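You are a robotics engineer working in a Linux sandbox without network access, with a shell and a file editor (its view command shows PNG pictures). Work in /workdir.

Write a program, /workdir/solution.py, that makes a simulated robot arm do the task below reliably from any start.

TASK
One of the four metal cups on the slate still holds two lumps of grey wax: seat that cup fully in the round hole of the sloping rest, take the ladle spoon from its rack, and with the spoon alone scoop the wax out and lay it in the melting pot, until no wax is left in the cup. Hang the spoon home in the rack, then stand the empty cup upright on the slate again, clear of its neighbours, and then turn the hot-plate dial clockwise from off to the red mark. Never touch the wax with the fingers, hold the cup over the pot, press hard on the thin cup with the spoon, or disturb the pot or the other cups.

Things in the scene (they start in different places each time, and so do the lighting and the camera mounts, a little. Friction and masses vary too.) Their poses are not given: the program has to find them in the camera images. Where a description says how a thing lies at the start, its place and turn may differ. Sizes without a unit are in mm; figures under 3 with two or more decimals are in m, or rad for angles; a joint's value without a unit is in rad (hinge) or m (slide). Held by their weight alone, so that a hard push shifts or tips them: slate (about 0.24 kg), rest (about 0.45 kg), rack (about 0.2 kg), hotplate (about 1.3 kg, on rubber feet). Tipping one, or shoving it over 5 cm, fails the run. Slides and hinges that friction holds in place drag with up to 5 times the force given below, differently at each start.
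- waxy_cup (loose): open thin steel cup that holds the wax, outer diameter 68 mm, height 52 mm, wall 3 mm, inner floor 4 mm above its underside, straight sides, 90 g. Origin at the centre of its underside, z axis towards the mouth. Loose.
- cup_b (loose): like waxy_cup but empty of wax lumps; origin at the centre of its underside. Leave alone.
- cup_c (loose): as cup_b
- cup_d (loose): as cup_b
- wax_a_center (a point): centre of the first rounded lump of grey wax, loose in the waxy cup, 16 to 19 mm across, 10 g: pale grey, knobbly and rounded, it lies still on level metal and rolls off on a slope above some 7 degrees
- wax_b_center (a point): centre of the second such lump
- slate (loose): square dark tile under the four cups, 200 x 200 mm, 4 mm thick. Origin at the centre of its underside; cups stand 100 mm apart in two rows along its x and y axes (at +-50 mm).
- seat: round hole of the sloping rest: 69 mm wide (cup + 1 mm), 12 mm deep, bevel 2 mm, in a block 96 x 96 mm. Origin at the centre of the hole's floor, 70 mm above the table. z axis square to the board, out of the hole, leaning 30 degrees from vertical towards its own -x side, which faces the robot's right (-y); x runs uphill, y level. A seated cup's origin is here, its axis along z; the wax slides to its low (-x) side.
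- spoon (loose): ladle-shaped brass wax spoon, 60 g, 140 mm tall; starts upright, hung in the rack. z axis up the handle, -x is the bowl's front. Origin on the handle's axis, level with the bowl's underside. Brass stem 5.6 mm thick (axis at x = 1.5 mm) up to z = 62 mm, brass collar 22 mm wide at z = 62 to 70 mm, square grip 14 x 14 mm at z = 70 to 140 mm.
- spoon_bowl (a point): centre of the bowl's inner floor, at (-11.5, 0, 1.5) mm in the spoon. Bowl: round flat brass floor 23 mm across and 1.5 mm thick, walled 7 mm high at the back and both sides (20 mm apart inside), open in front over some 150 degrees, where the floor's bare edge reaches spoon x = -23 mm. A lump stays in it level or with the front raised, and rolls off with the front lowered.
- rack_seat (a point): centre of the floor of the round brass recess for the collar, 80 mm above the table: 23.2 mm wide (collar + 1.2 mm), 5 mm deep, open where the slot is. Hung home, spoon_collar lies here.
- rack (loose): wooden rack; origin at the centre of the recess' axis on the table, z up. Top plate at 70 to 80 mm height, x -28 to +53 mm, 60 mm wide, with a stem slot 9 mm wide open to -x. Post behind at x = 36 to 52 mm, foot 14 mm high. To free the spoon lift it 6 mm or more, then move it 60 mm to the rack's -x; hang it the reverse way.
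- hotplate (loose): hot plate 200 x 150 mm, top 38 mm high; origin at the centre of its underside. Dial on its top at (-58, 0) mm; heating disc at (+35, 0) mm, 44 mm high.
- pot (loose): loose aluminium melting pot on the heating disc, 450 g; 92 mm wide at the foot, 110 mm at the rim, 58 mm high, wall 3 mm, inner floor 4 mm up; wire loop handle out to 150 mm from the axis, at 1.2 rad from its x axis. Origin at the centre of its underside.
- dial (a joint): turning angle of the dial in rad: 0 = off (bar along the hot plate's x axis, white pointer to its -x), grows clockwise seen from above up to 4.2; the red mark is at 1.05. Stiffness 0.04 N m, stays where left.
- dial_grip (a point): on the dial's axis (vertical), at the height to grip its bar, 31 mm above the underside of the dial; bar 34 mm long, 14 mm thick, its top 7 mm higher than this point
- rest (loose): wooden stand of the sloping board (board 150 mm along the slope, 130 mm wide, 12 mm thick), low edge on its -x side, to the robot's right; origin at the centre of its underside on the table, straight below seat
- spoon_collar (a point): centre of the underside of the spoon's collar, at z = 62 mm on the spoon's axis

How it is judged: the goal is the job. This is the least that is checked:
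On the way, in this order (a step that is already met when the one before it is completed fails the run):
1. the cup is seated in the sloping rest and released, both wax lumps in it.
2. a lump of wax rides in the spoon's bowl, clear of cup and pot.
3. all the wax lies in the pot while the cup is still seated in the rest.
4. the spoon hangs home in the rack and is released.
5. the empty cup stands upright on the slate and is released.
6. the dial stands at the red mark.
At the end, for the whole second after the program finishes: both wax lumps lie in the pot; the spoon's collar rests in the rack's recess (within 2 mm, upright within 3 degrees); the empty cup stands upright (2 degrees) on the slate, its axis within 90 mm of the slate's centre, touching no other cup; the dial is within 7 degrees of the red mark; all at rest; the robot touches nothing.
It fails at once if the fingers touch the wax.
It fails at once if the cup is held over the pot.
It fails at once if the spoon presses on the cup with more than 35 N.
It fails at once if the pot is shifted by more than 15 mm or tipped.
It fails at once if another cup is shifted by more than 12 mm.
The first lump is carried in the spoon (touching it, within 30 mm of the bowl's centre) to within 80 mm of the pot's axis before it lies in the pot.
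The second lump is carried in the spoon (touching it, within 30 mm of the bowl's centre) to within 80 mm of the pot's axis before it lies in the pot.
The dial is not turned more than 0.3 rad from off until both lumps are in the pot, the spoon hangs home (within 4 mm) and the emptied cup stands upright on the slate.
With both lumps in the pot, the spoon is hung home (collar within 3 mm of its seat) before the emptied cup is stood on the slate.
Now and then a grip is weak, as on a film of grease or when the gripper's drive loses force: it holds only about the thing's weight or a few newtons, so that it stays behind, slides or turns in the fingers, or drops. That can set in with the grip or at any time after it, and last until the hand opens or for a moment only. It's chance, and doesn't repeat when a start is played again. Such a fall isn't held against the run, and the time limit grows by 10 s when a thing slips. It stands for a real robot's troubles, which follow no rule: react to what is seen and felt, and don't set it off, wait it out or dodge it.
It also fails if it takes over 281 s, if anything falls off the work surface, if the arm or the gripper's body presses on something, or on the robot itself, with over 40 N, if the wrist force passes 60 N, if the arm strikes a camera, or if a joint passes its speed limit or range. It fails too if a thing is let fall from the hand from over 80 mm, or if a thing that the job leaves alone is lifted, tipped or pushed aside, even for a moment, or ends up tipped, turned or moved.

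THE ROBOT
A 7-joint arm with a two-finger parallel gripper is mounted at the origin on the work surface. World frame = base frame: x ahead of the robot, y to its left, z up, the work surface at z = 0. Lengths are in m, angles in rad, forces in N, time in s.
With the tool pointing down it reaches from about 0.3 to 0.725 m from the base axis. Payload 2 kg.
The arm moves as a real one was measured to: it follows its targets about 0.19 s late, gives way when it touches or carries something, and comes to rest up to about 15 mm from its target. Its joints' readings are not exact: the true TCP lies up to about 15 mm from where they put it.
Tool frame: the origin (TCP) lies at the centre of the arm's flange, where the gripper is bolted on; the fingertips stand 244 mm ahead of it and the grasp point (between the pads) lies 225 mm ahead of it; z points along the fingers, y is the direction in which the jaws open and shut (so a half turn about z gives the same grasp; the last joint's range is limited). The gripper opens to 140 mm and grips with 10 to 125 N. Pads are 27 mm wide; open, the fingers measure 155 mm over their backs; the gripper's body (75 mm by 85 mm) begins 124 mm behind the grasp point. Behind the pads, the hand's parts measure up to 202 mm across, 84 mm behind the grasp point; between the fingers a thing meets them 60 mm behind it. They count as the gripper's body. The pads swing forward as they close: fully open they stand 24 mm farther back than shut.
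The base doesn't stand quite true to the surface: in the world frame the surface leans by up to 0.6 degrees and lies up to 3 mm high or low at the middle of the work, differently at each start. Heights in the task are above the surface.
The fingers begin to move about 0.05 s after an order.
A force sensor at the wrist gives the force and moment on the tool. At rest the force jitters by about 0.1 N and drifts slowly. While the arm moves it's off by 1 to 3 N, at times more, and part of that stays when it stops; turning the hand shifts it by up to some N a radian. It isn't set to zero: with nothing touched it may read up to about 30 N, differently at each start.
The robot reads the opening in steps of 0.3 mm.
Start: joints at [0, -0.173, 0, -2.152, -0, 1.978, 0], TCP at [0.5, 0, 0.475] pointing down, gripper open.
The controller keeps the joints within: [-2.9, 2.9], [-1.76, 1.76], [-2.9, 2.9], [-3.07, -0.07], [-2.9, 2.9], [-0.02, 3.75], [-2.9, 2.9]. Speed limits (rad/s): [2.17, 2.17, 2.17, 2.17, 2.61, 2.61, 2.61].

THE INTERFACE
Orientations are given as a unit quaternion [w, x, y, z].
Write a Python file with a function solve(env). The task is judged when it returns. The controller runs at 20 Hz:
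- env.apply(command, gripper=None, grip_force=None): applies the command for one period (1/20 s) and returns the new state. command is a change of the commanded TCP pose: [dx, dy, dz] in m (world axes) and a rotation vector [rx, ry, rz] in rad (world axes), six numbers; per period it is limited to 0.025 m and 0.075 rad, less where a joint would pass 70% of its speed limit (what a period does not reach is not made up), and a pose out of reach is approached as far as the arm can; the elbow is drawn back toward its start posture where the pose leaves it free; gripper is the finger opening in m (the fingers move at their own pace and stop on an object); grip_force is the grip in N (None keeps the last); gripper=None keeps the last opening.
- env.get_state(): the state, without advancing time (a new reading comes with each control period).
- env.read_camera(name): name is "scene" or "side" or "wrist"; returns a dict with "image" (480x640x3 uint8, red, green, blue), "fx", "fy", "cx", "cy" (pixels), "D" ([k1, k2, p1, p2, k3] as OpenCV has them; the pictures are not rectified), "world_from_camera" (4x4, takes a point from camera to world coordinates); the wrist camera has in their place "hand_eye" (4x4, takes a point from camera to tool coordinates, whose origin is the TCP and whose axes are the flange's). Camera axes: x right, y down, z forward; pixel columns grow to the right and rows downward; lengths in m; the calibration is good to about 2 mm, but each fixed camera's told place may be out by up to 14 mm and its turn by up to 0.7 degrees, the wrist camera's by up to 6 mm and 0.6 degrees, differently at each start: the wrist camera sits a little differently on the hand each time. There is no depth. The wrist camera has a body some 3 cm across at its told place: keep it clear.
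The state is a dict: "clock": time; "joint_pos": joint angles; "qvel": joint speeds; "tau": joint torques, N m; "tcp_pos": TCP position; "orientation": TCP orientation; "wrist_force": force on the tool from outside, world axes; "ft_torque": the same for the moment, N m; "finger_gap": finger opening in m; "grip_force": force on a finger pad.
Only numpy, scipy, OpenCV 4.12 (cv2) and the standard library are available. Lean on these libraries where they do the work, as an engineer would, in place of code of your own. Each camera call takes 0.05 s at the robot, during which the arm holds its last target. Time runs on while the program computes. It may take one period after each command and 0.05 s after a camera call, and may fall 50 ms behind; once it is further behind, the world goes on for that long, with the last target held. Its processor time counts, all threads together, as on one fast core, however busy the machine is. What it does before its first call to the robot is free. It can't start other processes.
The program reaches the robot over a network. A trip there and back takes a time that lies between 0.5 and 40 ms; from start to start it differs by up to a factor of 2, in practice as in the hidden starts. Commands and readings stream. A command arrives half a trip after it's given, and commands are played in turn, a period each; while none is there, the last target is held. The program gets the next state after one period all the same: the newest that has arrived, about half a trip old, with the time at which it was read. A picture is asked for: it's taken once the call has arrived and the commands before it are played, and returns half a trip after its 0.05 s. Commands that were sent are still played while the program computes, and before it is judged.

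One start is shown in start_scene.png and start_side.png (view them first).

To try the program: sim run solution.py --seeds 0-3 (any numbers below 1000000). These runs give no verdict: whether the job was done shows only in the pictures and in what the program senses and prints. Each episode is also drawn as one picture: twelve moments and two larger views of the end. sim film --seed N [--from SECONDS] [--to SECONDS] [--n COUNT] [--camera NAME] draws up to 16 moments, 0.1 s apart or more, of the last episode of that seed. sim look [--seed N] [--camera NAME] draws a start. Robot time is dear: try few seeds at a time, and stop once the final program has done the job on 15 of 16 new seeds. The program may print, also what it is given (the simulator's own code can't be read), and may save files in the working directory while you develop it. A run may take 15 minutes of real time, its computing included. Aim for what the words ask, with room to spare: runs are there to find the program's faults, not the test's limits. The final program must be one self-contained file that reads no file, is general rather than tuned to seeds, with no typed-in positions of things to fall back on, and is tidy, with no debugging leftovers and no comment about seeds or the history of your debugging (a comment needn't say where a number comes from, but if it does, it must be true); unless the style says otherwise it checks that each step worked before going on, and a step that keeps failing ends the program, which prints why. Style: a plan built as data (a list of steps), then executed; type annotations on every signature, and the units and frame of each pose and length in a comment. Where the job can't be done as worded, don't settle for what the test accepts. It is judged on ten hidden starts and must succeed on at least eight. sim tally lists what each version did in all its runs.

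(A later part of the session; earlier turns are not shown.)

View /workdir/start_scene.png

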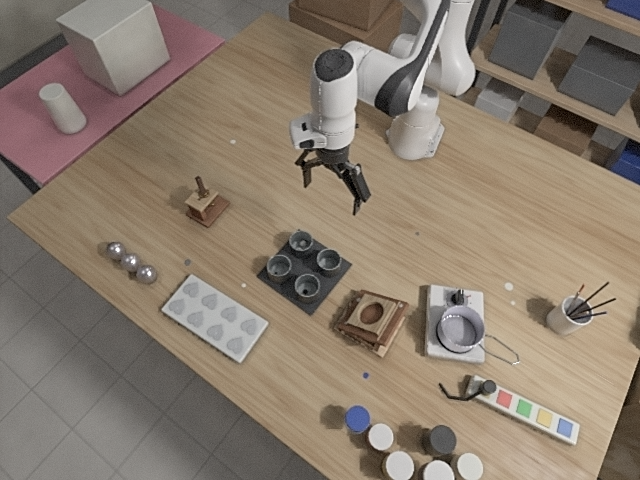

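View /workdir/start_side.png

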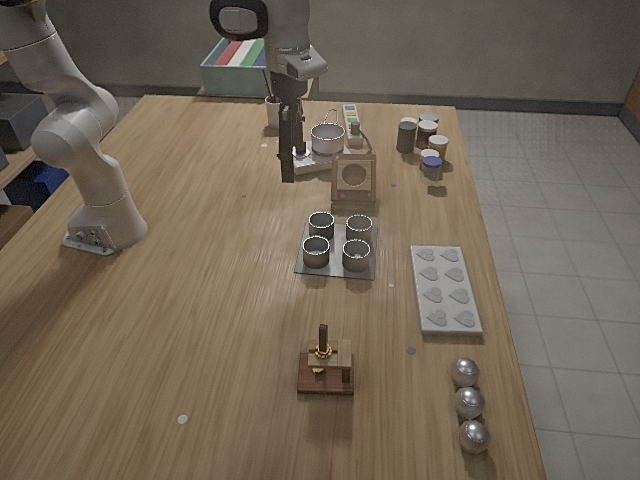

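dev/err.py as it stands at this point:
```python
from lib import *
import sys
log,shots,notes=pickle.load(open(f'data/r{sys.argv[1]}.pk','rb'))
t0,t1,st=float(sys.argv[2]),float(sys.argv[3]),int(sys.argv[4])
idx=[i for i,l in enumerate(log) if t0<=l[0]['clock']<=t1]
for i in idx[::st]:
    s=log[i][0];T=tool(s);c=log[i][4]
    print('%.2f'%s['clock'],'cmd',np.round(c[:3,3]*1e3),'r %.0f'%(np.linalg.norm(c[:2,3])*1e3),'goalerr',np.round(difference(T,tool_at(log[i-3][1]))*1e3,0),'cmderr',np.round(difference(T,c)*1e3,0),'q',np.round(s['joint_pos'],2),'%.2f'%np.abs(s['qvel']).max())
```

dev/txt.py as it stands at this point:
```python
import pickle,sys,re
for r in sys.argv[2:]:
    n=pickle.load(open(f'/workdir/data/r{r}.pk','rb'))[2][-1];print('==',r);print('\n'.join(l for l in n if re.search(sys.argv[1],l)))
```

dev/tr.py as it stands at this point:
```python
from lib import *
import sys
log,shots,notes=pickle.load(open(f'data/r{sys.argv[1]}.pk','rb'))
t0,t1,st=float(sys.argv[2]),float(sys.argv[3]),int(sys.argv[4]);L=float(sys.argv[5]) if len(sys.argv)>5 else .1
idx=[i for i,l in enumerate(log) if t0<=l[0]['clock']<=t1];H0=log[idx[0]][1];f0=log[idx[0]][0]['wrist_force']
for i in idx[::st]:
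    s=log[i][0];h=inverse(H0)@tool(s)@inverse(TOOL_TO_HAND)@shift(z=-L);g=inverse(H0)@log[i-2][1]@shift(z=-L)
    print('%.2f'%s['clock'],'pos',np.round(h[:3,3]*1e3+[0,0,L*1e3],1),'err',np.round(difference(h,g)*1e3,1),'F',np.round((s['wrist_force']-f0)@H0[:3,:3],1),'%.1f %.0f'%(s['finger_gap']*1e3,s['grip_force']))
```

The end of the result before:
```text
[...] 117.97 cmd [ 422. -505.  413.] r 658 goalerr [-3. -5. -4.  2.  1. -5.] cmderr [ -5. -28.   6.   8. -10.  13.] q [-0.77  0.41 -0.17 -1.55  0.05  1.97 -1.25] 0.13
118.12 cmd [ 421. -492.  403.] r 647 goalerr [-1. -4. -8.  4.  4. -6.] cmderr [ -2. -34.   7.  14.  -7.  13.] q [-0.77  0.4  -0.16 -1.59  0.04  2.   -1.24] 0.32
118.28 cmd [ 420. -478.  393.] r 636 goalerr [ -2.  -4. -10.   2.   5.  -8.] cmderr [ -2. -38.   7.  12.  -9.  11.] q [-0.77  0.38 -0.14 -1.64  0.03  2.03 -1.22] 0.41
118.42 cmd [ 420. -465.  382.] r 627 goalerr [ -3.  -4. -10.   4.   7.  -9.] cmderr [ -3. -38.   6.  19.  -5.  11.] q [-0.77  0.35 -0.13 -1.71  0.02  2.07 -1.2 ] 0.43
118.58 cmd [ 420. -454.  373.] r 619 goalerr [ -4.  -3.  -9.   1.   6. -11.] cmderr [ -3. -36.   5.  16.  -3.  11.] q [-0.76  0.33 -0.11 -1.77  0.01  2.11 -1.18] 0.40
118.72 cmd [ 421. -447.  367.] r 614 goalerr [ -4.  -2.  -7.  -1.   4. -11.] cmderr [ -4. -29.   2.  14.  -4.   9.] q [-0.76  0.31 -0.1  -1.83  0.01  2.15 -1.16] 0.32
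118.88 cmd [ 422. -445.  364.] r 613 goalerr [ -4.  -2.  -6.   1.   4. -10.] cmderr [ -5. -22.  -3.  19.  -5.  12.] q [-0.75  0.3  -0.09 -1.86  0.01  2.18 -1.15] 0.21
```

```bash
cd /workdir && python3 dev/err.py 6 46 111 12 | cut -c1-175
```

```text
46.02 cmd [ 482. -437.  349.] r 650 goalerr [ 1.  1.  0. -0. -0.  1.] cmderr [  1.  -0.  -2.  -4. -17.  14.] q [-0.7   0.39 -0.04 -1.77 -0.01  2.17 -1.05] 0.00
46.71 cmd [ 481. -436.  362.] r 650 goalerr [ 0.  1. -2.  1.  0.  1.] cmderr [  2.  -0. -12.  -6. -15.   7.] q [-0.7   0.38 -0.04 -1.77 -0.01  2.17 -1.05] 0.06
47.31 cmd [ 481. -436.  363.] r 649 goalerr [ 0.  1. -0.  2.  1.  2.] cmderr [ 3.  0. -4. 14.  1. 14.] q [-0.7   0.37 -0.04 -1.76 -0.01  2.14 -1.05] 0.02
47.91 cmd [ 482. -436.  364.] r 650 goalerr [ 0.  0. -1.  2.  1.  1.] cmderr [ 2.  0. -5. 15.  3. 12.] q [-0.7   0.37 -0.04 -1.76 -0.01  2.14 -1.05] 0.01
48.66 cmd [ 470. -437.  364.] r 641 goalerr [-0. -0.  0.  0. -1. -2.] cmderr [13. -1. -4. 21. 10. -5.] q [-0.71  0.37 -0.03 -1.76 -0.01  2.14 -1.04] 0.04
49.26 cmd [ 441. -445.  364.] r 627 goalerr [-2. -1.  1. -1. -2. -4.] cmderr [ 18.   0.  -3.  12.  11. -15.] q [-0.74  0.33 -0.03 -1.81 -0.01  2.16 -1.08] 0.09
49.86 cmd [ 417. -454.  363.] r 616 goalerr [-2. -0.  1. -0. -2.  1.] cmderr [ 13.   0.  -2.  17.   7. -12.] q [-0.78  0.29 -0.03 -1.87 -0.01  2.18 -1.12] 0.07
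50.46 cmd [ 421. -488.  382.] r 645 goalerr [-0. -0.  2. -5. -6.  1.] cmderr [ -0.  27. -16. -15. -12.  -8.] q [-0.8   0.28 -0.03 -1.87 -0.01  2.18 -1.14] 0.21
51.06 cmd [ 422. -537.  424.] r 683 goalerr [ 0. -4.  4. -4.  4.  3.] cmderr [ -2.  18.  -9. -30.   3.  -8.] q [-0.86  0.37 -0.04 -1.6  -0.01  2.   -1.21] 0.43
51.79 cmd [ 418. -528.  484.] r 674 goalerr [ 0. -1.  4. -0.  0.  2.] cmderr [  2.  -2. -32. -14.  -3.  14.] q [-0.87  0.39 -0.04 -1.49 -0.01  1.9  -1.22] 0.36
52.39 cmd [ 418. -508.  492.] r 658 goalerr [2. 1. 0. 3. 3. 2.] cmderr [  4. -18.  -2. -12.  32. -32.] q [-0.87  0.37 -0.03 -1.42 -0.01  1.81 -1.22] 0.08
52.99 cmd [ 426. -427.  490.] r 603 goalerr [ 3.  6. -0.  5. -4. 15.] cmderr [  5. -41.  -0. -23.  44. -82.] q [-0.86  0.24  0.03 -1.6   0.04  1.85 -1.3 ] 0.43
53.59 cmd [ 450. -318.  487.] r 551 goalerr [ 3. 10. -0.  8. -7. 24.] cmderr [   1.  -45.    1.  -28.   51. -100.] q [-0.8   0.07  0.1  -1.84  0.16  1.88 -1.44] 0.32
54.19 cmd [ 488. -199.  479.] r 527 goalerr [ 2. 11. -0.  8. -5. 25.] cmderr [  -7.  -43.    2.  -36.   54. -100.] q [-0.67 -0.05  0.16 -1.99  0.31  1.89 -1.59] 0.25
54.79 cmd [540. -93. 468.] r 548 goalerr [ 1.  9. -0.  7. -6. 20.] cmderr [-20. -32.   4. -41.  45. -84.] q [-0.51 -0.06  0.21 -2.03  0.44  1.9  -1.71] 0.26
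55.39 cmd [570. -19. 462.] r 570 goalerr [ 3.  5. -1.  5. -4. 12.] cmderr [-13. -19.   1. -31.  30. -46.] q [-0.37  0.02  0.25 -1.97  0.52  1.93 -1.79] 0.18
55.99 cmd [567.  -6. 453.] r 567 goalerr [ 1.  1. -1.  1.  0.  2.] cmderr [  3.   2.   6. -13.  14.   0.] q [-0.31  0.06  0.24 -1.94  0.55  1.93 -1.82] 0.07
56.80 cmd [567. -15. 445.] r 568 goalerr [-0. -2. -1. -0.  1. -4.] cmderr [  2.   7.   6. -10.   6.  -9.] q [-0.27  0.06  0.2  -1.96  0.55  1.95 -1.83] 0.01
57.40 cmd [564. -52. 414.] r 566 goalerr [ 0. -3. -3.  1.  2.  3.] cmderr [  3.  12.  10. -32.  17.   4.] q [-0.27  0.09  0.13 -1.98  0.59  1.95 -1.93] 0.19
58.00 cmd [566. -41. 397.] r 567 goalerr [-0. -0. -1.  3.  3.  3.] cmderr [ 0. -9. 12. -6. 16. 13.] q [-0.27  0.11  0.12 -1.99  0.61  1.96 -1.97] 0.11
58.60 cmd [567. -26. 369.] r 567 goalerr [ 0.  1. -2.  1.  0. -1.] cmderr [ 1. -7. 10. -3. 21.  6.] q [-0.23  0.13  0.12 -2.04  0.64  2.04 -1.98] 0.14
59.20 cmd [568. -26. 370.] r 568 goalerr [-0. -0. -0. -0. -0. -1.] cmderr [-0. -0. -2.  1. -3. -6.] q [-0.22  0.15  0.12 -2.05  0.64  2.07 -1.99] 0.00
59.80 cmd [566. -22. 362.] r 566 goalerr [ 0.  0. -0. -0.  2.  3.] cmderr [ 2. -3.  4. -1. 19. 10.] q [-0.22  0.15  0.12 -2.05  0.64  2.07 -1.99] 0.04
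60.40 cmd [569. -20. 358.] r 569 goalerr [ 0.  1. -1. -2. -1.  0.] cmderr [ -1.  -2.   2. -14.   5.   7.] q [-0.21  0.16  0.12 -2.06  0.65  2.09 -1.99] 0.03
61.00 cmd [567. -18. 358.] r 568 goalerr [ 1. -0.  1. -0. -1. -1.] cmderr [ 1. -1. -2.  2. -7.  9.] q [-0.2   0.16  0.12 -2.06  0.66  2.1  -1.99] 0.00
61.67 cmd [560. -14. 360.] r 561 goalerr [ 1. -1.  1.  2. -1. -1.] cmderr [ 8. -4. -3. 33. -7.  9.] q [-0.2   0.16  0.12 -2.06  0.65  2.1  -1.99] 0.05
62.27 cmd [568. -25. 353.] r 568 goalerr [-0. -1.  1.  0.  1. -2.] cmderr [ -1.   4.   3.   5.   1. -15.] q [-0.19  0.16  0.11 -2.07  0.64  2.1  -1.99] 0.02
62.88 cmd [569. -31. 350.] r 570 goalerr [-0. -0.  1. -1. -1. -0.] cmderr [ -2.   5.   2. -11. -10. -21.] q [-0.19  0.16  0.1  -2.07  0.64  2.1  -2.01] 0.03
63.48 cmd [572. -40. 343.] r 574 goalerr [-0.  1.  2.  0. -1.  4.] cmderr [-6.  9.  7.  0.  4. -7.] q [-0.2   0.17  0.09 -2.07  0.64  2.1  -2.02] 0.03
64.08 cmd [562. -37. 347.] r 563 goalerr [ 1. -2. -0.  1. -2.  1.] cmderr [  6.  -4.  -3.  19. -10.   2.] q [-0.21  0.18  0.09 -2.06  0.64  2.1  -2.04] 0.04
64.67 cmd [560. -37. 349.] r 561 goalerr [ 1. -1. -1.  1. -2.  1.] cmderr [  8.  -2.  -5.  16. -13.  10.] q [-0.21  0.18  0.09 -2.06  0.64  2.1  -2.04] 0.02
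65.28 cmd [561. -27. 355.] r 562 goalerr [-0.  0.  0. -2.  2.  0.] cmderr [ 5. -7. -7. 42.  6. 16.] q [-0.2   0.17  0.09 -2.07  0.63  2.1  -2.01] 0.05
65.88 cmd [559.  -2. 370.] r 559 goalerr [ 0.  2.  1. -6. -0. -1.] cmderr [  8. -15. -11.  70.   5.  18.] q [-0.17  0.15  0.1  -2.07  0.57  2.13 -1.94] 0.24
66.47 cmd [568.  39. 389.] r 569 goalerr [ -0.   4.   1. -11.   1.  -1.] cmderr [  0. -17. -12.  76.   7.  14.] q [-0.1   0.12  0.11 -2.07  0.42  2.18 -1.77] 0.35
67.08 cmd [575.  89. 398.] r 582 goalerr [ -0.   5.   1. -13.  -2.  -1.] cmderr [ -5. -19.  -5.  77. -18.   6.] q [-0.01  0.11  0.12 -2.05  0.22  2.19 -1.55] 0.38
67.67 cmd [577. 142. 401.] r 594 goalerr [  1.   6.   0. -13.  -3.   0.] cmderr [ -5. -18.  -2.  87. -17.  11.] q [ 0.1   0.14  0.12 -1.98  0.01  2.14 -1.33] 0.35
68.28 cmd [578. 168. 405.] r 602 goalerr [ 0.  3.  1. -7. -3.  1.] cmderr [ -4. -10.  -2.  67. -14.  16.] q [ 0.17  0.17  0.11 -1.92 -0.13  2.08 -1.19] 0.17
68.88 cmd [578. 190. 405.] r 608 goalerr [ 0.  2.  0. -7. -2.  0.] cmderr [ -3.  -7.  -1.  58. -11.  15.] q [ 0.24  0.2   0.09 -1.87 -0.21  2.01 -1.11] 0.12
69.47 cmd [577. 204. 404.] r 612 goalerr [ 0.  2. -0. -6. -0. -0.] cmderr [-2. -4. -1. 45. -6. 14.] q [ 0.3   0.23  0.07 -1.83 -0.26  1.96 -1.06] 0.09
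70.08 cmd [574. 208. 404.] r 610 goalerr [ 0.  0.  0. -2. -0. -0.] cmderr [ 2. -0. -2. 34. -3. 13.] q [ 0.34  0.25  0.04 -1.8  -0.29  1.93 -1.04] 0.04
70.67 cmd [572. 204. 423.] r 607 goalerr [ 1. -1. -0. -3. -1. -4.] cmderr [  5.   2. -15.  -6. -23.  -5.] q [ 0.35  0.24  0.03 -1.79 -0.29  1.92 -1.04] 0.05
71.28 cmd [572. 200. 445.] r 606 goalerr [ 1. -1.  1. -3.  1. -2.] cmderr [  4.   1. -13. -10. -22.  -4.] q [ 0.36  0.22  0.01 -1.77 -0.28  1.87 -1.07] 0.08
71.96 cmd [573. 201. 460.] r 607 goalerr [ 0. -1.  0. -2. -1. -1.] cmderr [  3.  -1. -17.  -9. -22.  -5.] q [ 0.37  0.21 -0.   -1.75 -0.27  1.85 -1.08] 0.08
72.56 cmd [573. 202. 476.] r 608 goalerr [-0. -1.  1. -0.  2. -1.] cmderr [ 2. -3. -7. 17. -6.  8.] q [ 0.38  0.19 -0.01 -1.7  -0.26  1.79 -1.1 ] 0.08
73.16 cmd [586. 242. 474.] r 634 goalerr [ 0.  2.  1.  1. -1.  3.] cmderr [ -8. -25.  -1.  -1. -17.  24.] q [ 0.41  0.22 -0.01 -1.66 -0.26  1.77 -1.08] 0.22
73.76 cmd [598. 318. 473.] r 677 goalerr [ 1.  5.  1.  0. -0. -1.] cmderr [-11. -35.   0.  -3. -14.  23.] q [ 0.49  0.35 -0.   -1.47 -0.24  1.69 -1.01] 0.44
74.36 cmd [608. 397. 472.] r 726 goalerr [ 1.  5.  2.  0. -0. -2.] cmderr [-10. -33.   1.  -8.  -9.  20.] q [ 0.58  0.56  0.   -1.14 -0.22  1.55 -0.95] 0.70
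74.96 cmd [612. 445. 472.] r 757 goalerr [  4.  -1.  -1.  -4. -11. -13.] cmderr [ -2. -24.  -0. -22.  -6. -22.] q [ 0.65  0.87 -0.03 -0.61 -0.2   1.33 -0.93] 0.59
75.64 cmd [608. 437. 460.] r 748 goalerr [-3. -9. -8. -3. -1. -4.] cmderr [ -2.  -5.   2.   3. -35.  -9.] q [ 0.68  0.9  -0.07 -0.59 -0.15  1.33 -0.94] 0.30
76.24 cmd [610. 444. 415.] r 755 goalerr [ -2.  -6. -11.  -3.   8.   4.] cmderr [ -4.  -9.  10. -11.   9.  15.] q [ 0.69  0.83 -0.07 -0.81 -0.15  1.47 -0.92] 0.29
76.84 cmd [611. 447. 380.] r 757 goalerr [ -1.  -4. -10.  -1.   4.   2.] cmderr [ -4. -10.   2. -10.   9.  15.] q [ 0.69  0.82 -0.07 -0.94 -0.15  1.59 -0.89] 0.11
77.44 cmd [603. 410. 389.] r 729 goalerr [-1. -2. -8. -5.  4. -5.] cmderr [  4.  21. -15. -75. -21.  -2.] q [ 0.69  0.78 -0.08 -1.02 -0.13  1.65 -0.89] 0.54
78.04 cmd [593. 310. 394.] r 669 goalerr [ -1.  12.  -4. -55.  12.  -1.] cmderr [  12.   41.   -4. -155.   -4.  -11.] q [ 0.56  0.51 -0.05 -1.46  0.03  1.96 -1.04] 0.79
78.64 cmd [604. 222. 367.] r 644 goalerr [ -5. -20.  -6.  29.  -3.   2.] cmderr [ -6.  -7.   1. -60.   0. -12.] q [ 0.31  0.3   0.02 -1.86  0.49  2.25 -1.52] 0.48
79.24 cmd [609. 224. 367.] r 649 goalerr [-5. -6. -4.  5.  2.  5.] cmderr [-11. -11.  -3.  18. -24.   2.] q [ 0.28  0.3   0.05 -1.87  0.53  2.26 -1.55] 0.03
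79.92 cmd [605. 223. 418.] r 645 goalerr [-2. -4. -0. -3.  6.  2.] cmderr [ -5.  -8. -31.  16. -18.   4.] q [ 0.27  0.29  0.05 -1.84  0.5   2.21 -1.51] 0.18
80.52 cmd [605. 223. 465.] r 645 goalerr [-3. -4.  0. -4.  6. -1.] cmderr [ -5.  -8. -19.  19. -26.   1.] q [ 0.26  0.23  0.05 -1.76  0.46  2.09 -1.44] 0.14
81.12 cmd [606. 225. 474.] r 647 goalerr [-2. -2. -3. -1.  6. -3.] cmderr [ -5.  -8. -12.  15. -27.   1.] q [ 0.25  0.23  0.06 -1.73  0.45  2.06 -1.42] 0.08
81.72 cmd [583. 130. 469.] r 597 goalerr [ -1. -13.  -4.  -4.   1.  -7.] cmderr [ 13.  37.  -6. -33. -13. -11.] q [ 0.18  0.17  0.05 -1.8   0.48  2.05 -1.51] 0.34
82.32 cmd [569.  15. 465.] r 569 goalerr [ -2. -15.  -4.   2.   6.  -7.] cmderr [  6.  23.  -5. -35.  -0. -13.] q [ 0.05  0.06 -0.04 -1.93  0.54  1.96 -1.74] 0.33
82.92 cmd [573.   0. 452.] r 573 goalerr [-1. -5. -3.  1.  7. -2.] cmderr [-5. -9.  6. -8. 13.  2.] q [-0.01  0.05 -0.07 -1.95  0.55  1.92 -1.83] 0.04
83.52 cmd [579.   2. 453.] r 579 goalerr [-2. -3. -2.  1.  5. -3.] cmderr [-12.  -9.  -4.   6.  -3.   8.] q [-0.01  0.05 -0.06 -1.96  0.55  1.95 -1.84] 0.03
84.12 cmd [577.   2. 455.] r 577 goalerr [-1. -2. -2.  1.  4. -4.] cmderr [-10.  -8.  -7.  12. -11.   3.] q [-0.03  0.06 -0.04 -1.96  0.55  1.95 -1.84] 0.03
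84.98 cmd [575. -41. 420.] r 576 goalerr [-2. -8. -5.  1.  5. -4.] cmderr [ -8.   8.  11. -39.   5.  -1.] q [-0.08  0.08 -0.04 -1.98  0.58  1.95 -1.9 ] 0.23
85.58 cmd [573. -42. 406.] r 574 goalerr [-1. -4. -3.  2.  4. -4.] cmderr [ -5. -14.   5.   1.   4.   8.] q [-0.13  0.11 -0.04 -1.98  0.62  1.94 -1.97] 0.03
86.18 cmd [575. -24. 376.] r 575 goalerr [-1. -2. -5.  1.  5. -4.] cmderr [ -7. -15.   9.  -3.  16.   5.] q [-0.13  0.13 -0.   -2.02  0.64  2.01 -1.99] 0.14
86.78 cmd [575. -20. 374.] r 575 goalerr [-1. -3. -2. -1.  3. -5.] cmderr [ -6.  -9.  -7. -15.  -7.  -7.] q [-0.13  0.15  0.02 -2.04  0.65  2.06 -1.99] 0.00
87.38 cmd [576. -20. 376.] r 576 goalerr [-1. -2. -2.  0.  3. -4.] cmderr [ -7.  -8.  -9.  -5. -12.  -8.] q [-0.13  0.15  0.03 -2.04  0.65  2.06 -1.99] 0.01
87.98 cmd [577. -18. 371.] r 577 goalerr [-1. -2. -2.  1.  3. -3.] cmderr [-8. -9. -4. 12. -4.  4.] q [-0.14  0.15  0.03 -2.04  0.65  2.06 -1.99] 0.02
88.58 cmd [576. -16. 362.] r 576 goalerr [-1. -1. -2. -0.  6. -1.] cmderr [-7. -9.  0. -6. 17.  5.] q [-0.14  0.16  0.05 -2.05  0.65  2.07 -1.99] 0.02
89.18 cmd [577. -13. 356.] r 578 goalerr [-1. -1. -2. -0.  3. -4.] cmderr [-8. -9.  1. -4. 12. -2.] q [-0.15  0.16  0.06 -2.05  0.66  2.09 -1.99] 0.05
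89.78 cmd [573. -17. 358.] r 573 goalerr [-0. -1. -0. -1. -1. -3.] cmderr [ -3.  -5.  -3. -10. -16.  -4.] q [-0.15  0.17  0.06 -2.06  0.66  2.1  -2.  ] 0.04
90.47 cmd [576. -17. 359.] r 577 goalerr [-1. -4. -2.  3.  1. -6.] cmderr [ -8.  -5.  -4.  11. -29. -12.] q [-0.16  0.17  0.07 -2.06  0.66  2.1  -2.  ] 0.02
91.07 cmd [579. -22. 354.] r 580 goalerr [-1. -4. -2.  2.  3. -6.] cmderr [-11.  -6.  -2.   9. -10. -21.] q [-0.17  0.17  0.07 -2.06  0.66  2.09 -2.01] 0.01
91.67 cmd [580. -29. 349.] r 581 goalerr [-1. -4. -1.  0.  4. -6.] cmderr [-12.  -4.  -1.  -1.  -2. -17.] q [-0.18  0.18  0.07 -2.06  0.65  2.09 -2.02] 0.00
92.27 cmd [580. -37. 346.] r 581 goalerr [-1. -3. -1.  1.  3. -6.] cmderr [-11.  -2.  -1.   7. -11. -25.] q [-0.19  0.18  0.07 -2.06  0.65  2.09 -2.03] 0.03
92.87 cmd [572. -41. 345.] r 573 goalerr [-1. -1.  0.  2.  2. -3.] cmderr [ -3.  -2.  -2.   1. -13.   4.] q [-0.2   0.19  0.07 -2.05  0.65  2.09 -2.04] 0.00
93.47 cmd [573. -35. 353.] r 574 goalerr [-1. -2. -2.  2.  2. -3.] cmderr [ -5.  -7.  -9.  18. -23.  -3.] q [-0.2   0.19  0.08 -2.05  0.65  2.09 -2.04] 0.00
94.07 cmd [569. -23. 357.] r 569 goalerr [-1. -2. -0.  1.  7. -1.] cmderr [ -0. -14.  -9.  52.  -1.  15.] q [-0.2   0.18  0.09 -2.05  0.63  2.09 -2.01] 0.07
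94.67 cmd [573.   5. 374.] r 573 goalerr [-1.  1. -0. -7.  2. -6.] cmderr [ -4. -21. -14.  78.  -1.  13.] q [-0.17  0.15  0.1  -2.06  0.55  2.14 -1.92] 0.25
95.27 cmd [577.  48. 391.] r 579 goalerr [ -1.   3.  -0. -10.   2.  -5.] cmderr [ -7. -23. -13.  84.   0.  11.] q [-0.09  0.12  0.11 -2.06  0.4   2.17 -1.74] 0.35
95.87 cmd [583. 100. 400.] r 591 goalerr [ -1.   4.  -0. -10.  -1.  -3.] cmderr [-11. -25.  -7.  88. -29.  10.] q [-0.    0.12  0.12 -2.03  0.2   2.18 -1.52] 0.36
96.47 cmd [586. 142. 404.] r 603 goalerr [ -1.   5.  -0. -10.   1.  -3.] cmderr [-12. -13.  -5.  84. -27.  19.] q [ 0.1   0.15  0.12 -1.97 -0.01  2.13 -1.3 ] 0.35
97.07 cmd [586. 176. 404.] r 612 goalerr [ -1.   2.  -1. -10.   2.  -0.] cmderr [-12. -17.  -2.  67. -23.  15.] q [ 0.17  0.18  0.11 -1.91 -0.14  2.06 -1.18] 0.16
97.67 cmd [586. 197. 405.] r 619 goalerr [-1.  1. -2. -8.  3.  0.] cmderr [-11. -15.  -2.  61. -19.  18.] q [ 0.24  0.21  0.09 -1.86 -0.21  2.   -1.11] 0.10
98.27 cmd [586. 211. 404.] r 623 goalerr [-1.  0. -2. -6.  4. -1.] cmderr [-10. -13.  -2.  53. -15.  18.] q [ 0.3   0.23  0.06 -1.82 -0.26  1.95 -1.06] 0.08
98.87 cmd [586. 214. 404.] r 623 goalerr [-1. -1. -2. -4.  5. -1.] cmderr [ -9.  -9.  -3.  19. -13.   8.] q [ 0.34  0.25  0.04 -1.81 -0.28  1.93 -1.04] 0.05
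99.47 cmd [581. 206. 429.] r 616 goalerr [-1. -3. -1. -7.  3. -6.] cmderr [ -4.  -6. -18.  -5. -29.  -2.] q [ 0.34  0.23  0.02 -1.8  -0.28  1.91 -1.05] 0.06
100.07 cmd [580. 204. 448.] r 614 goalerr [-1. -3. -2. -6.  7. -3.] cmderr [ -4.  -8. -14.  -9. -29.  -2.] q [ 0.35  0.21  0.01 -1.77 -0.27  1.86 -1.08] 0.08
100.75 cmd [580. 204. 466.] r 615 goalerr [-1. -2. -2. -6.  7. -4.] cmderr [ -4.  -9. -21.  -4. -22.  -6.] q [ 0.36  0.2  -0.   -1.75 -0.26  1.84 -1.09] 0.11
101.35 cmd [582. 207. 478.] r 618 goalerr [-1. -2. -3. -5.  7. -2.] cmderr [ -7. -11.  -7.  -8. -28.   2.] q [ 0.37  0.19 -0.01 -1.7  -0.26  1.78 -1.1 ] 0.02
101.95 cmd [592. 254. 475.] r 644 goalerr [-3.  1. -2. -7.  5.  0.] cmderr [-16. -34.  -3.   2. -27.  23.] q [ 0.41  0.22 -0.01 -1.65 -0.25  1.76 -1.07] 0.21
102.55 cmd [603. 332. 474.] r 689 goalerr [-2.  3. -3. -5. 10. -2.] cmderr [-17. -43.  -3.   3. -21.  24.] q [ 0.49  0.36  0.   -1.46 -0.23  1.67 -1.  ] 0.44
103.15 cmd [612. 408. 472.] r 735 goalerr [-3.  2. -3. -8.  9. -1.] cmderr [-15. -40.  -2.  -8. -18.  25.] q [ 0.58  0.57  0.01 -1.13 -0.22  1.53 -0.94] 0.66
103.75 cmd [612. 448. 470.] r 759 goalerr [ -3.  -3.  -3. -13.   7.  -9.] cmderr [ -8. -24.  -0. -11.   0.  -9.] q [ 0.65  0.86 -0.02 -0.63 -0.2   1.32 -0.92] 0.68
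104.42 cmd [606. 443. 454.] r 751 goalerr [ -9.  -7. -11. -14.  15.   5.] cmderr [ -6.  -9.   4.   1. -19.   2.] q [ 0.67  0.87 -0.03 -0.65 -0.19  1.34 -0.92] 0.32
105.03 cmd [611. 448. 410.] r 758 goalerr [ -5.  -5. -14.  -6.  12.   2.] cmderr [ -7. -12.   7.  13.  25.  10.] q [ 0.68  0.82 -0.04 -0.84 -0.17  1.48 -0.9 ] 0.23
105.62 cmd [612. 448. 392.] r 759 goalerr [ -3.  -4. -11.  -8.   7.   2.] cmderr [ -5. -11.  -8.  -7. -13.  17.] q [ 0.68  0.82 -0.06 -0.93 -0.16  1.57 -0.89] 0.03
106.22 cmd [600. 383. 406.] r 712 goalerr [ -2.   4.  -8. -38.   8.  -6.] cmderr [   6.   25.  -12. -100.  -25.   -8.] q [ 0.65  0.68 -0.06 -1.15 -0.1   1.71 -0.91] 0.71
106.83 cmd [593. 257. 397.] r 647 goalerr [ -2.  16.  -4. -59.  19.   6.] cmderr [   9.   49.    2. -193.   12.   -7.] q [ 0.47  0.4  -0.02 -1.61  0.17  2.06 -1.16] 0.81
107.42 cmd [611. 225. 381.] r 651 goalerr [-3. -9. -6. 14.  5.  7.] cmderr [-12. -14.  -5.  19. -21.   2.] q [ 0.28  0.29  0.04 -1.86  0.53  2.23 -1.54] 0.07
108.11 cmd [609. 226. 399.] r 650 goalerr [-3. -4. -6.  0.  8.  4.] cmderr [-10. -11. -23.  17. -23.   1.] q [ 0.28  0.29  0.05 -1.85  0.51  2.23 -1.52] 0.05
108.71 cmd [609. 226. 453.] r 649 goalerr [-2. -3.  0. -3.  7.  1.] cmderr [ -8. -10. -27.  22. -27.   1.] q [ 0.27  0.25  0.05 -1.79  0.47  2.13 -1.46] 0.20
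109.31 cmd [609. 227. 472.] r 650 goalerr [-2. -3. -5. -4. 11.  0.] cmderr [ -8. -11. -16.  20. -19.   2.] q [ 0.26  0.23  0.05 -1.74  0.46  2.07 -1.43] 0.02
109.91 cmd [592. 172. 470.] r 617 goalerr [ 0. -8. -6. -6.  9. -4.] cmderr [  9.  28.  -8. -28. -11. -11.] q [ 0.23  0.21  0.06 -1.75  0.45  2.05 -1.44] 0.27
110.51 cmd [575.  46. 465.] r 577 goalerr [ -3. -17.  -5.   2.   8.  -7.] cmderr [  6.  32.  -5. -36.  -7. -14.] q [ 0.09  0.09 -0.01 -1.9   0.53  1.99 -1.67] 0.40
```

```bash
cd /workdir && cat dev/lib.py; python3 - <<'E'
import sys;sys.path.insert(0,'dev')
from lib import *
d=pickle.load(open('data/start0.pk','rb'));print(type(d), d.keys() if isinstance(d,dict) else [type(x) for x in d])
E
```

```text
import glob,pickle
exec(''.join(open(f).read() for f in sorted(glob.glob('/workdir/src/*.py'))))
np.set_printoptions(precision=2,suppress=True,linewidth=200)
def tool(s): 
    T=np.eye(4);T[:3,:3]=Rotation.from_quat(s['orientation'],scalar_first=True).as_matrix();T[:3,3]=s['tcp_pos'];return T
def draw(view,items,size=480,pad=25,txt=''):
    px=[view.project(transform(p,m.seen_from(transform(inverse(p),view.camera[:3,3])).point)) for m,p in items]
    a=np.vstack(px);c=(a.min(0)+a.max(0))/2;w=(a.max(0)-a.min(0)).max()+2*pad;k=size/w
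    M=np.array([[k,0,size/2-k*c[0]],[0,k,size/2-k*c[1]]])
    im=cv2.warpAffine(np.ascontiguousarray(view.rgb[...,::-1]).astype('u1'),M,(size,size),flags=cv2.INTER_CUBIC)
    for P,col in zip(px,[(0,255,0),(255,255,0),(0,0,255),(255,0,255)]*3):
        for p in P: cv2.circle(im,tuple(np.round((M@[*p,1])*16).astype(int)),20,col,-1,cv2.LINE_AA,4)
    cv2.putText(im,txt,(4,16),0,.5,(255,0,0),2);return im
def sheet(ims,n=4,name='m.png'):
    ims=list(ims)+[ims[0]*0]*(-len(ims)%n);cv2.imwrite('/workdir/'+name,np.vstack([np.hstack(ims[i:i+n]) for i in range(0,len(ims),n)]))
from scipy.spatial import cKDTree
def shapefit(sets,p0,freedom,sig):
    """sets: list of (pose,[(view,factory)])"""
    p0=np.array(p0,float);x=np.zeros(len(p0)+6*len(sets));n=len(p0);fr=np.array(freedom)
    P=lambda x,i:displaced(sets[i][0],x[n+6*i:n+6*i+6]*fr)
    for reach in (8,5,3,3,2,2):
        M=[]
        for i,(_,S) in enumerate(sets):
            for v,f in S:
                m=f(p0+x[:n]);pt,px,nn,_=match_edges(v,m,P(x,i),reach);eye=transform(inverse(P(x,i)),v.camera[:3,3])
                M.append((i,v,f,eye,cKDTree(Model(m.edges).seen_from(eye).point).query(pt)[1],px,nn))
        def res(x): return np.concatenate([np.sum((v.project(transform(P(x,i),Model(f(p0+x[:n]).edges).seen_from(eye).point[k]))-px)*nn,1) for i,v,f,eye,k,px,nn in M]+[x[n:],x[:n]/sig])
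        r=least_squares(res,x,loss='cauchy',f_scale=reach/4,max_nfev=10);x=r.x
    print('shape',p0+x[:n],'mad',np.median(np.abs(r.fun)),*[difference(P(x,i),np.eye(4))*1e3 for i in range(len(sets))],sep='\n ')
    return p0+x[:n],[P(x,i) for i in range(len(sets))]
<class 'list'> [<class 'tuple'>, <class 'tuple'>, <class 'tuple'>, <class 'tuple'>]
```

```bash
cd /workdir && cat > dev/reach.py <<'E'
from lib import *
def wd(hand):
    T=tool_at(hand);p=T[:3,3]-0.107*T[:3,2]-[0,0,.333];z=T[:3,2];u=p-z*(p@z);return np.linalg.norm(p-0.088*u/np.linalg.norm(u))*1e3
class E:
    def __init__(s,d): s.d=d
    def get_state(s): return s.d[0][3]
    def read_camera(s,n): return [x[2] for x in s.d if x[1]==n][0]
for k in range(16):
    j=Job(E(pickle.load(open(f'data/start{k}.pk','rb'))));j.survey();j.grip=SPOON_GRIP
    P=(j.hotplate@POT)[:3,3];b=np.arctan2(P[1],P[0])
    f=lambda yaw:[round(wd(j.bowl_at(upright(P,yaw)@shift(z=h)@turn(y=a*DEG)))) for h,a in((.11,15),(.03,-25),(.11,-25),(.11,-40))]
    print(k,'pot r %.0f b %.0f'%(np.linalg.norm(P[:2])*1e3,b/DEG),'seat yaw %.0f'%(heading(j.seat)/DEG),f(heading(j.seat)),f(b+90*DEG),'rack',[round(wd(h)) for h in(j.rack@shift(.02,0,.22),upright((j.rack@BESIDE_RACK)[:3,3]*[1,1,0]+[0,0,SPOON_HEIGHT],0))],'hp',round(wd(j.hotplate@shift(.05,0,HAND_HEIGHT))),'seat',round(wd(j.seat@shift(.07,0,.13))),round(wd(j.bowl_at(j.seat@shift(-.008,0,.1)@turn(y=45*DEG)))),'slate',round(wd(j.slate@shift(.05,.05,.21))))
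E
python3 dev/reach.py
```

```text
Traceback (most recent call last):
  File "/workdir/dev/reach.py", line 9, in <module>
    j=Job(E(pickle.load(open(f'data/start{k}.pk','rb'))));j.survey();j.grip=SPOON_GRIP
  File "<string>", line 580, in __init__
  File "<string>", line 136, in __init__
  File "/workdir/dev/reach.py", line 6, in get_state
    def get_state(s): return s.d[0][3]
                             ~~~~~~^^^
IndexError: tuple index out of range
```

```bash
cd /workdir && python3 - <<'E'
import pickle
d=pickle.load(open('data/start0.pk','rb'));print([[type(y).__name__ if not isinstance(y,str) else y for y in x] for x in d])
E
sed -i 's/s.d\[0\]\[3\]/s.d[0][2]/; s/\[x\[2\] for x in s.d if x\[1\]==n\]/[x[1] for x in s.d if x[0]==n]/' dev/reach.py; python3 dev/reach.py
```

```text
[['scene', 'dict', 'dict'], ['side', 'dict', 'dict'], ['wrist', 'dict', 'dict'], ['wrist', 'dict', 'dict']]
0 pot r 567 b 35 seat yaw 93 [607, 431, 460, 424] [548, 526, 553, 571] rack [574, 527] hp 532 seat 618 633 slate 586
1 pot r 618 b 34 seat yaw 97 [645, 491, 517, 488] [592, 573, 598, 614] rack [652, 612] hp 582 seat 496 482 slate 565
2 pot r 589 b 30 seat yaw 86 [630, 444, 472, 430] [566, 546, 572, 589] rack [661, 625] hp 555 seat 609 683 slate 499
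3 pot r 669 b 39 seat yaw 93 [706, 514, 538, 492] [638, 620, 643, 658] rack [675, 633] hp 631 seat 538 592 slate 606
4 pot r 621 b 31 seat yaw 87 [659, 474, 501, 459] [595, 576, 600, 617] rack [639, 615] hp 586 seat 623 677 slate 593
5 pot r 648 b 24 seat yaw 86 [674, 517, 542, 510] [620, 601, 625, 640] rack [587, 575] hp 611 seat 612 648 slate 606
6 pot r 698 b 30 seat yaw 90 [724, 556, 579, 542] [665, 648, 670, 684] rack [620, 647] hp 658 seat 521 584 slate 567
7 pot r 600 b 33 seat yaw 90 [638, 458, 486, 446] [576, 556, 582, 599] rack [621, 579] hp 562 seat 609 653 slate 471
8 pot r 667 b 37 seat yaw 90 [708, 508, 532, 483] [637, 619, 642, 657] rack [570, 523] hp 629 seat 464 540 slate 509
9 pot r 671 b 33 seat yaw 86 [711, 511, 535, 486] [640, 622, 645, 660] rack [586, 613] hp 631 seat 476 504 slate 595
10 pot r 672 b 43 seat yaw 93 [716, 506, 531, 477] [642, 624, 646, 662] rack [651, 588] hp 630 seat 572 585 slate 549
11 pot r 642 b 40 seat yaw 86 [694, 466, 492, 431] [614, 595, 619, 635] rack [629, 600] hp 604 seat 413 530 slate 496
12 pot r 645 b 41 seat yaw 87 [697, 470, 496, 436] [617, 598, 622, 638] rack [659, 648] hp 608 seat 499 608 slate 615
13 pot r 683 b 36 seat yaw 83 [731, 507, 531, 471] [651, 633, 656, 671] rack [611, 633] hp 639 seat 519 597 slate 609
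14 pot r 595 b 27 seat yaw 83 [637, 448, 476, 433] [572, 552, 578, 594] rack [613, 602] hp 561 seat 585 648 slate 600
15 pot r 563 b 31 seat yaw 96 [593, 446, 475, 451] [544, 523, 550, 567] rack [565, 524] hp 530 seat 636 666 slate 603
```

```bash
cd /workdir && python3 dev/txt.py 'SEAT|CUP|cup' 6 7 | awk '$1<48 || /==/'; python3 dev/tr.py 6 23 33 3 .04
```

```text
== 6
10.0 EMPTY_SEAT [578.05 140.47  70.09] yaw 88.6 pitch -1.1 share 0.89
11.9 EMPTY_SEAT [576.72 141.96  70.51] yaw 88.9 pitch -1.2 share 0.89
12.7 STEP find the waxy cup
14.2 STEP seat the cup in the rest
16.6 CUP [ 509.84 -115.6     6.2 ] yaw 88.9 pitch -0.8 share 1.00
19.0 CUP [ 509.98 -114.3     6.26] yaw 88.9 pitch -0.8 share 0.79
20.0 CUP [  0.34   0.85 -39.42] yaw 0.1 pitch 0.0 share 0.79
24.1 CUP [  0.35   1.07 -39.57] yaw 0.1 pitch 0.0 share 0.72
26.9 press_cup_in [-0.99 -3.52  9.78]
29.9 press_cup_in [-3.84 -2.46 10.  ]
33.3 press_cup_in [ 3.8  -1.46 -2.9 ]
34.0 FILLED_SEAT [578.75 145.54  70.43] yaw 88.6 pitch -1.6 share 0.82
34.0 CUP [578.58 147.26  69.04] yaw 88.6 pitch -1.6 share 0.93
34.0 cup_is_seated [ 0.82  0.24 -2.04]
36.3 FILLED_SEAT [580.62 144.17  70.72] yaw 88.3 pitch -1.7 share 0.91
== 7
10.3 EMPTY_SEAT [692.15 102.62  71.38] yaw 90.1 pitch -0.8 share 0.90
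12.3 EMPTY_SEAT [691.02 104.28  71.67] yaw 90.5 pitch -0.6 share 0.76
13.2 STEP find the waxy cup
15.2 STEP seat the cup in the rest
17.8 CUP [ 430.63 -139.62    3.12] yaw 90.5 pitch -1.0 share 0.99
21.3 CUP [ 430.85 -138.77    3.17] yaw 90.5 pitch -1.0 share 0.90
26.0 CUP [ 432.31 -142.78    2.14] yaw 90.5 pitch -1.0 share 1.00
28.1 CUP [ 430.82 -139.59    3.14] yaw 90.5 pitch -1.0 share 1.00
31.4 CUP [ 430.87 -138.44    3.09] yaw 90.5 pitch -1.0 share 0.88
32.4 CUP [  0.95   0.11 -39.22] yaw -0.0 pitch -0.0 share 0.90
37.3 CUP [  1.05   0.27 -39.19] yaw -0.0 pitch -0.0 share 0.83
41.5 press_cup_in [ 0.56 -0.65 -2.25]
42.2 FILLED_SEAT [691.92 104.84  71.07] yaw 90.6 pitch -0.4 share 0.72
42.2 CUP [691.58 106.53  69.87] yaw 90.6 pitch -0.4 share 0.93
42.2 cup_is_seated [ 0.88  0.34 -1.89]
44.5 FILLED_SEAT [693.74 103.21  71.67] yaw 90.4 pitch -0.9 share 0.93
23.00 pos [-2.9  0.3  0.8] err [ 0.3 -0.6 -0.5  0.9 -3.  -1. ] F [0. 0. 0.] 64.8 61
23.15 pos [ 0.9 -1.3 -1.1] err [ 0.5 -1.2 -0.9 -0.7 -4.5 -0.8] F [-1.6  1.3 -0.3] 64.8 61
23.30 pos [ 1.5 -0.5 -2. ] err [ 0.6 -0.3 -0.1  1.1 -4.6  0. ] F [-1.7  0.8  0.2] 64.8 61
23.45 pos [ 3.2  1.9 -5.9] err [ 0.9  2.   0.3  5.4 -3.1  2.1] F [-1.6  1.   0.3] 64.8 61
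23.60 pos [  3.8   1.8 -12.1] err [-0.3  1.9  0.1  4.1  2.3  2.6] F [-1.2  0.3  1.2] 64.8 61
23.75 pos [  5.5   1.2 -19.5] err [-0.6  1.3 -0.5  4.1  2.8  3.9] F [-2.2  0.9 -0.1] 64.8 61
23.90 pos [  7.4   0.4 -26.1] err [-0.6  0.5 -0.8  3.2  1.   2.7] F [-2.   0.8 -0.2] 64.8 61
24.05 pos [  8.9  -0.1 -31.2] err [-0.6  0.  -0.9  0.2  1.   0.8] F [-1.7 -0.2 -0.3] 64.8 61
24.28 pos [ 10.5   0.8 -33.8] err [ 0.1  0.9 -0.8  1.8  0.6  1.5] F [-2.   0.3  0.5] 64.8 61
24.43 pos [ 10.5   0.7 -33.7] err [ 0.1  0.8 -0.6  1.6  0.5  1.4] F [-1.9  0.6  0.1] 64.8 61
24.58 pos [ 10.5   0.7 -33.7] err [ 0.1  0.9 -0.7  1.6  0.5  1.4] F [-1.7  0.6  0.1] 64.8 61
24.73 pos [ 10.5   0.7 -33.7] err [ 0.1  1.  -0.7  1.6  0.5  1.1] F [-1.6  0.4  0.3] 64.8 61
24.88 pos [ 10.5   0.7 -33.7] err [ 0.1  1.  -0.7  1.6  0.5  1. ] F [-1.9  0.3  0.3] 64.8 61
25.03 pos [ 10.5   0.7 -33.7] err [ 0.1  1.  -0.7  1.6  0.5  0.5] F [-1.7  0.7  0.2] 64.8 61
25.18 pos [ 10.6   0.4 -33.5] err [ 0.2  0.7 -0.5  1.   0.5  0.8] F [-1.2  0.5  0.4] 64.8 61
25.33 pos [ 10.7   0.1 -33.3] err [ 0.3  0.4 -0.3  0.5  0.5  1.1] F [-1.3  0.5  0.7] 64.8 61
25.48 pos [ 10.6   0.1 -33.5] err [ 0.2  0.4 -0.5  0.8  0.4  0.9] F [-1.3  0.5  0.4] 64.8 61
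25.63 pos [ 10.7   0.  -33.5] err [ 0.3  0.3 -0.5  0.6 -0.   0.5] F [-1.4  0.6  0.2] 64.8 61
25.78 pos [ 10.7   0.2 -34.1] err [ 0.3  0.5  0.1  1.4 -1.  -0.7] F [-1.1  0.3  0.3] 64.8 61
25.93 pos [ 10.4   1.  -36.2] err [-0.   1.3 -0.2  4.1 -3.5 -4.2] F [-1.9  0.6 -0.3] 64.8 61
26.08 pos [  9.9   0.7 -37.8] err [-0.5  1.  -0.   3.7 -2.4 -4.3] F [-1.9  1.   0.1] 64.8 61
26.23 pos [ 10.    0.2 -39.2] err [-0.4  0.5  0.4  1.2 -0.2 -2.9] F [-1.5  0.3  0.1] 64.8 61
26.38 pos [ 10.   -0.4 -39.8] err [-0.4 -0.1  1.6 -0.7  0.5 -2. ] F [-1.5  1.1  2.3] 64.8 61
26.53 pos [  9.9  -1.4 -39.9] err [-0.5 -1.1  3.3 -3.6 -0.2 -1.2] F [-1.3  1.2  3.9] 64.8 62
26.68 pos [  9.5  -3.2 -40.1] err [-0.9 -2.9  4.9 -8.   1.5 -1.3] F [-1.   1.4  5.5] 64.8 62
26.83 pos [  9.5  -3.5 -40.2] err [-0.9 -3.2  6.6 -8.8  1.9 -1. ] F [-1.3  1.6  6.3] 64.8 62
26.98 pos [  9.3  -5.1 -40.3] err [ -1.1  -4.8   8.3 -11.5   2.9  -0.3] F [-1.6  1.5  7.5] 64.8 62
27.13 pos [  8.8  -5.3 -39.7] err [-0.4 -1.9 -0.4 -3.9  1.2 -0.4] F [-1.5  0.   0.2] 64.8 61
27.28 pos [  8.4  -3.3 -39.5] err [-0.2 -0.8 -2.1 -1.3 -0.5 -2.7] F [-1.3  0.6  0.3] 64.8 61
27.43 pos [  8.3  -0.8 -37.8] err [ 0.3  0.5 -2.7  1.6 -2.2 -4.3] F [-1.5  0.6 -0.6] 64.8 61
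27.58 pos [  7.9   1.  -34.9] err [ 0.4  1.5 -1.5  3.7 -2.1 -3.3] F [-1.6  0.5 -0.3] 64.8 61
27.73 pos [  7.8   0.9 -33.6] err [ 0.4  1.2 -0.6  2.4 -1.5 -2.8] F [-1.5  1.2 -0.2] 64.8 61
27.88 pos [  7.8   0.8 -33.6] err [ 0.4  1.1 -0.6  2.4 -1.5 -1.7] F [-1.5  0.8 -0.2] 64.8 61
28.03 pos [  7.8   0.8 -33.6] err [ 0.4  1.1 -0.6  2.4 -1.5 -1.5] F [-1.7  0.7 -0. ] 64.8 61
28.18 pos [  7.8   0.8 -33.6] err [ 0.4  1.1 -0.6  2.3 -1.5 -1.5] F [-1.3  0.6  0. ] 64.8 61
28.33 pos [  7.4   0.4 -33.4] err [-0.   0.7 -0.4  1.2 -0.4 -1. ] F [-1.4  0.1 -0. ] 64.8 61
28.48 pos [  7.3   0.1 -33.3] err [-0.1  0.4 -0.3  0.7 -0.1 -0.8] F [-1.3  0.4 -0.1] 64.8 61
28.63 pos [  7.4  -0.  -33.2] err [-0.   0.3 -0.2  0.4 -0.1 -0.7] F [-1.6  0.4 -0. ] 64.8 61
28.78 pos [  7.4  -0.  -33.2] err [-0.   0.3 -0.2  0.4 -0.1 -0.7] F [-1.5  0.4  0. ] 64.8 61
28.93 pos [  7.2   0.2 -33.6] err [-0.2  0.5  0.6  1.2 -0.2  0.5] F [-1.2  0.9 -0.7] 64.8 61
29.08 pos [  6.6   0.8 -35.3] err [-0.8  1.1  0.7  3.5 -0.4  0.8] F [-1.8  1.1 -0.3] 64.8 61
29.23 pos [  6.2   0.  -37.5] err [-1.2  0.3  0.3  2.3  1.2  1.3] F [-2.1  0.6  0. ] 64.8 61
29.38 pos [  6.4  -0.1 -39.6] err [-1.   0.2 -0.   0.7  1.8  0.8] F [-1.4  0.6 -0.3] 64.8 61
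29.53 pos [  6.6  -0.2 -39.9] err [-0.8  0.1  1.5  0.2  1.2  0.2] F [-1.7  1.1  3. ] 64.8 61
29.68 pos [  6.7  -0.8 -39.9] err [-0.7 -0.5  3.3 -1.5  0.6 -1. ] F [-1.7  1.6  3.6] 64.8 61
29.83 pos [  6.7  -2.  -39.9] err [-0.7 -1.7  5.1 -4.9  0.5 -1.7] F [-1.5  1.8  5.8] 64.8 62
29.98 pos [  6.5  -3.2 -40. ] err [-0.9 -2.9  6.8 -8.   2.  -0.8] F [-1.   2.   7.4] 64.8 62
30.13 pos [  6.3  -4.  -39.8] err [-0.6 -1.3 -0.1 -3.4  1.3  0.3] F [-1.4  1.   1.4] 64.8 61
30.28 pos [  6.6  -3.7 -39.6] err [-1.7 -1.5 -1.5 -4.   1.1  0.3] F [-1.1  0.1  0.9] 64.8 61
30.43 pos [  9.2  -1.7 -38.7] err [-1.1 -0.3 -2.5  0.  -2.5  1.5] F [-1.5  1.5 -0.1] 64.8 61
30.58 pos [ 11.4  -0.6 -36.1] err [-0.8  0.2 -1.8  1.2 -2.3  1. ] F [-1.3  1.3  0.4] 64.8 61
30.73 pos [ 12.7   0.1 -33.8] err [-0.6  0.4 -0.7  1.1 -0.9 -0.3] F [-1.4  0.4 -0.3] 64.8 61
30.88 pos [ 13.1   0.  -33.4] err [-0.3  0.3 -0.4  0.6 -1.  -0.2] F [-1.5  0.4  0.6] 64.8 61
31.03 pos [ 13.1   0.  -33.4] err [-0.3  0.3 -0.4  0.6 -1.  -1. ] F [-1.3  0.4  0.2] 64.8 61
31.18 pos [ 13.1   0.  -33.4] err [-0.3  0.3 -0.4  0.6 -1.  -1. ] F [-1.4  0.7  0.4] 64.8 61
31.33 pos [ 13.5   0.3 -33.8] err [ 0.1  0.6  0.4  1.4 -1.  -0.3] F [-1.2  0.7  0.1] 64.8 61
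31.48 pos [ 14.    0.8 -35.5] err [ 0.6  1.1  0.5  3.5 -0.9  0.7] F [-1.3  0.9  0.1] 64.8 61
31.63 pos [ 12.8  -0.  -37.7] err [-0.6  0.3  0.1  2.2  1.2  0.1] F [-1.8  1.2 -0. ] 64.8 61
31.78 pos [ 12.   -0.1 -39.8] err [-1.4  0.2 -0.2  1.6  2.6 -1. ] F [-2.   1.1  0.1] 64.8 61
31.93 pos [ 12.3   0.1 -41. ] err [-1.1  0.3  0.4  0.6  1.9 -0.5] F [-2.   1.4 -0.1] 64.8 61
32.08 pos [ 12.3  -0.3 -42.6] err [-1.1  0.   0.6  0.2  0.6 -1.4] F [-1.8  1.   0.8] 64.8 61
32.23 pos [ 12.2  -0.4 -45.5] err [-1.2 -0.1 -0.5  0.2  0.9 -1.7] F [-2.1  0.9  0.2] 64.8 61
32.38 pos [ 12.5  -0.1 -47.2] err [-0.9  0.2 -0.4 -0.3  0.7 -1.3] F [-2.1  1.   0.4] 64.8 61
32.53 pos [ 12.5   0.2 -47.9] err [-0.9  0.4  0.7  0.5  0.6 -1.4] F [-2.   0.8  0.5] 64.8 61
32.68 pos [ 12.5  -0.3 -50.3] err [-0.9 -0.   0.1 -0.1  0.3 -0.8] F [-2.8  1.1  0.1] 64.8 61
32.83 pos [ 12.5  -0.3 -51.9] err [-0.9 -0.1  0.3  0.3 -0.7 -1. ] F [-1.7  1.4  3. ] 64.8 62
32.98 pos [ 12.6  -0.4 -51.9] err [-0.8 -0.1  2.1  0.2 -0.7 -0.9] F [-1.4  1.6  3.8] 64.8 62
```

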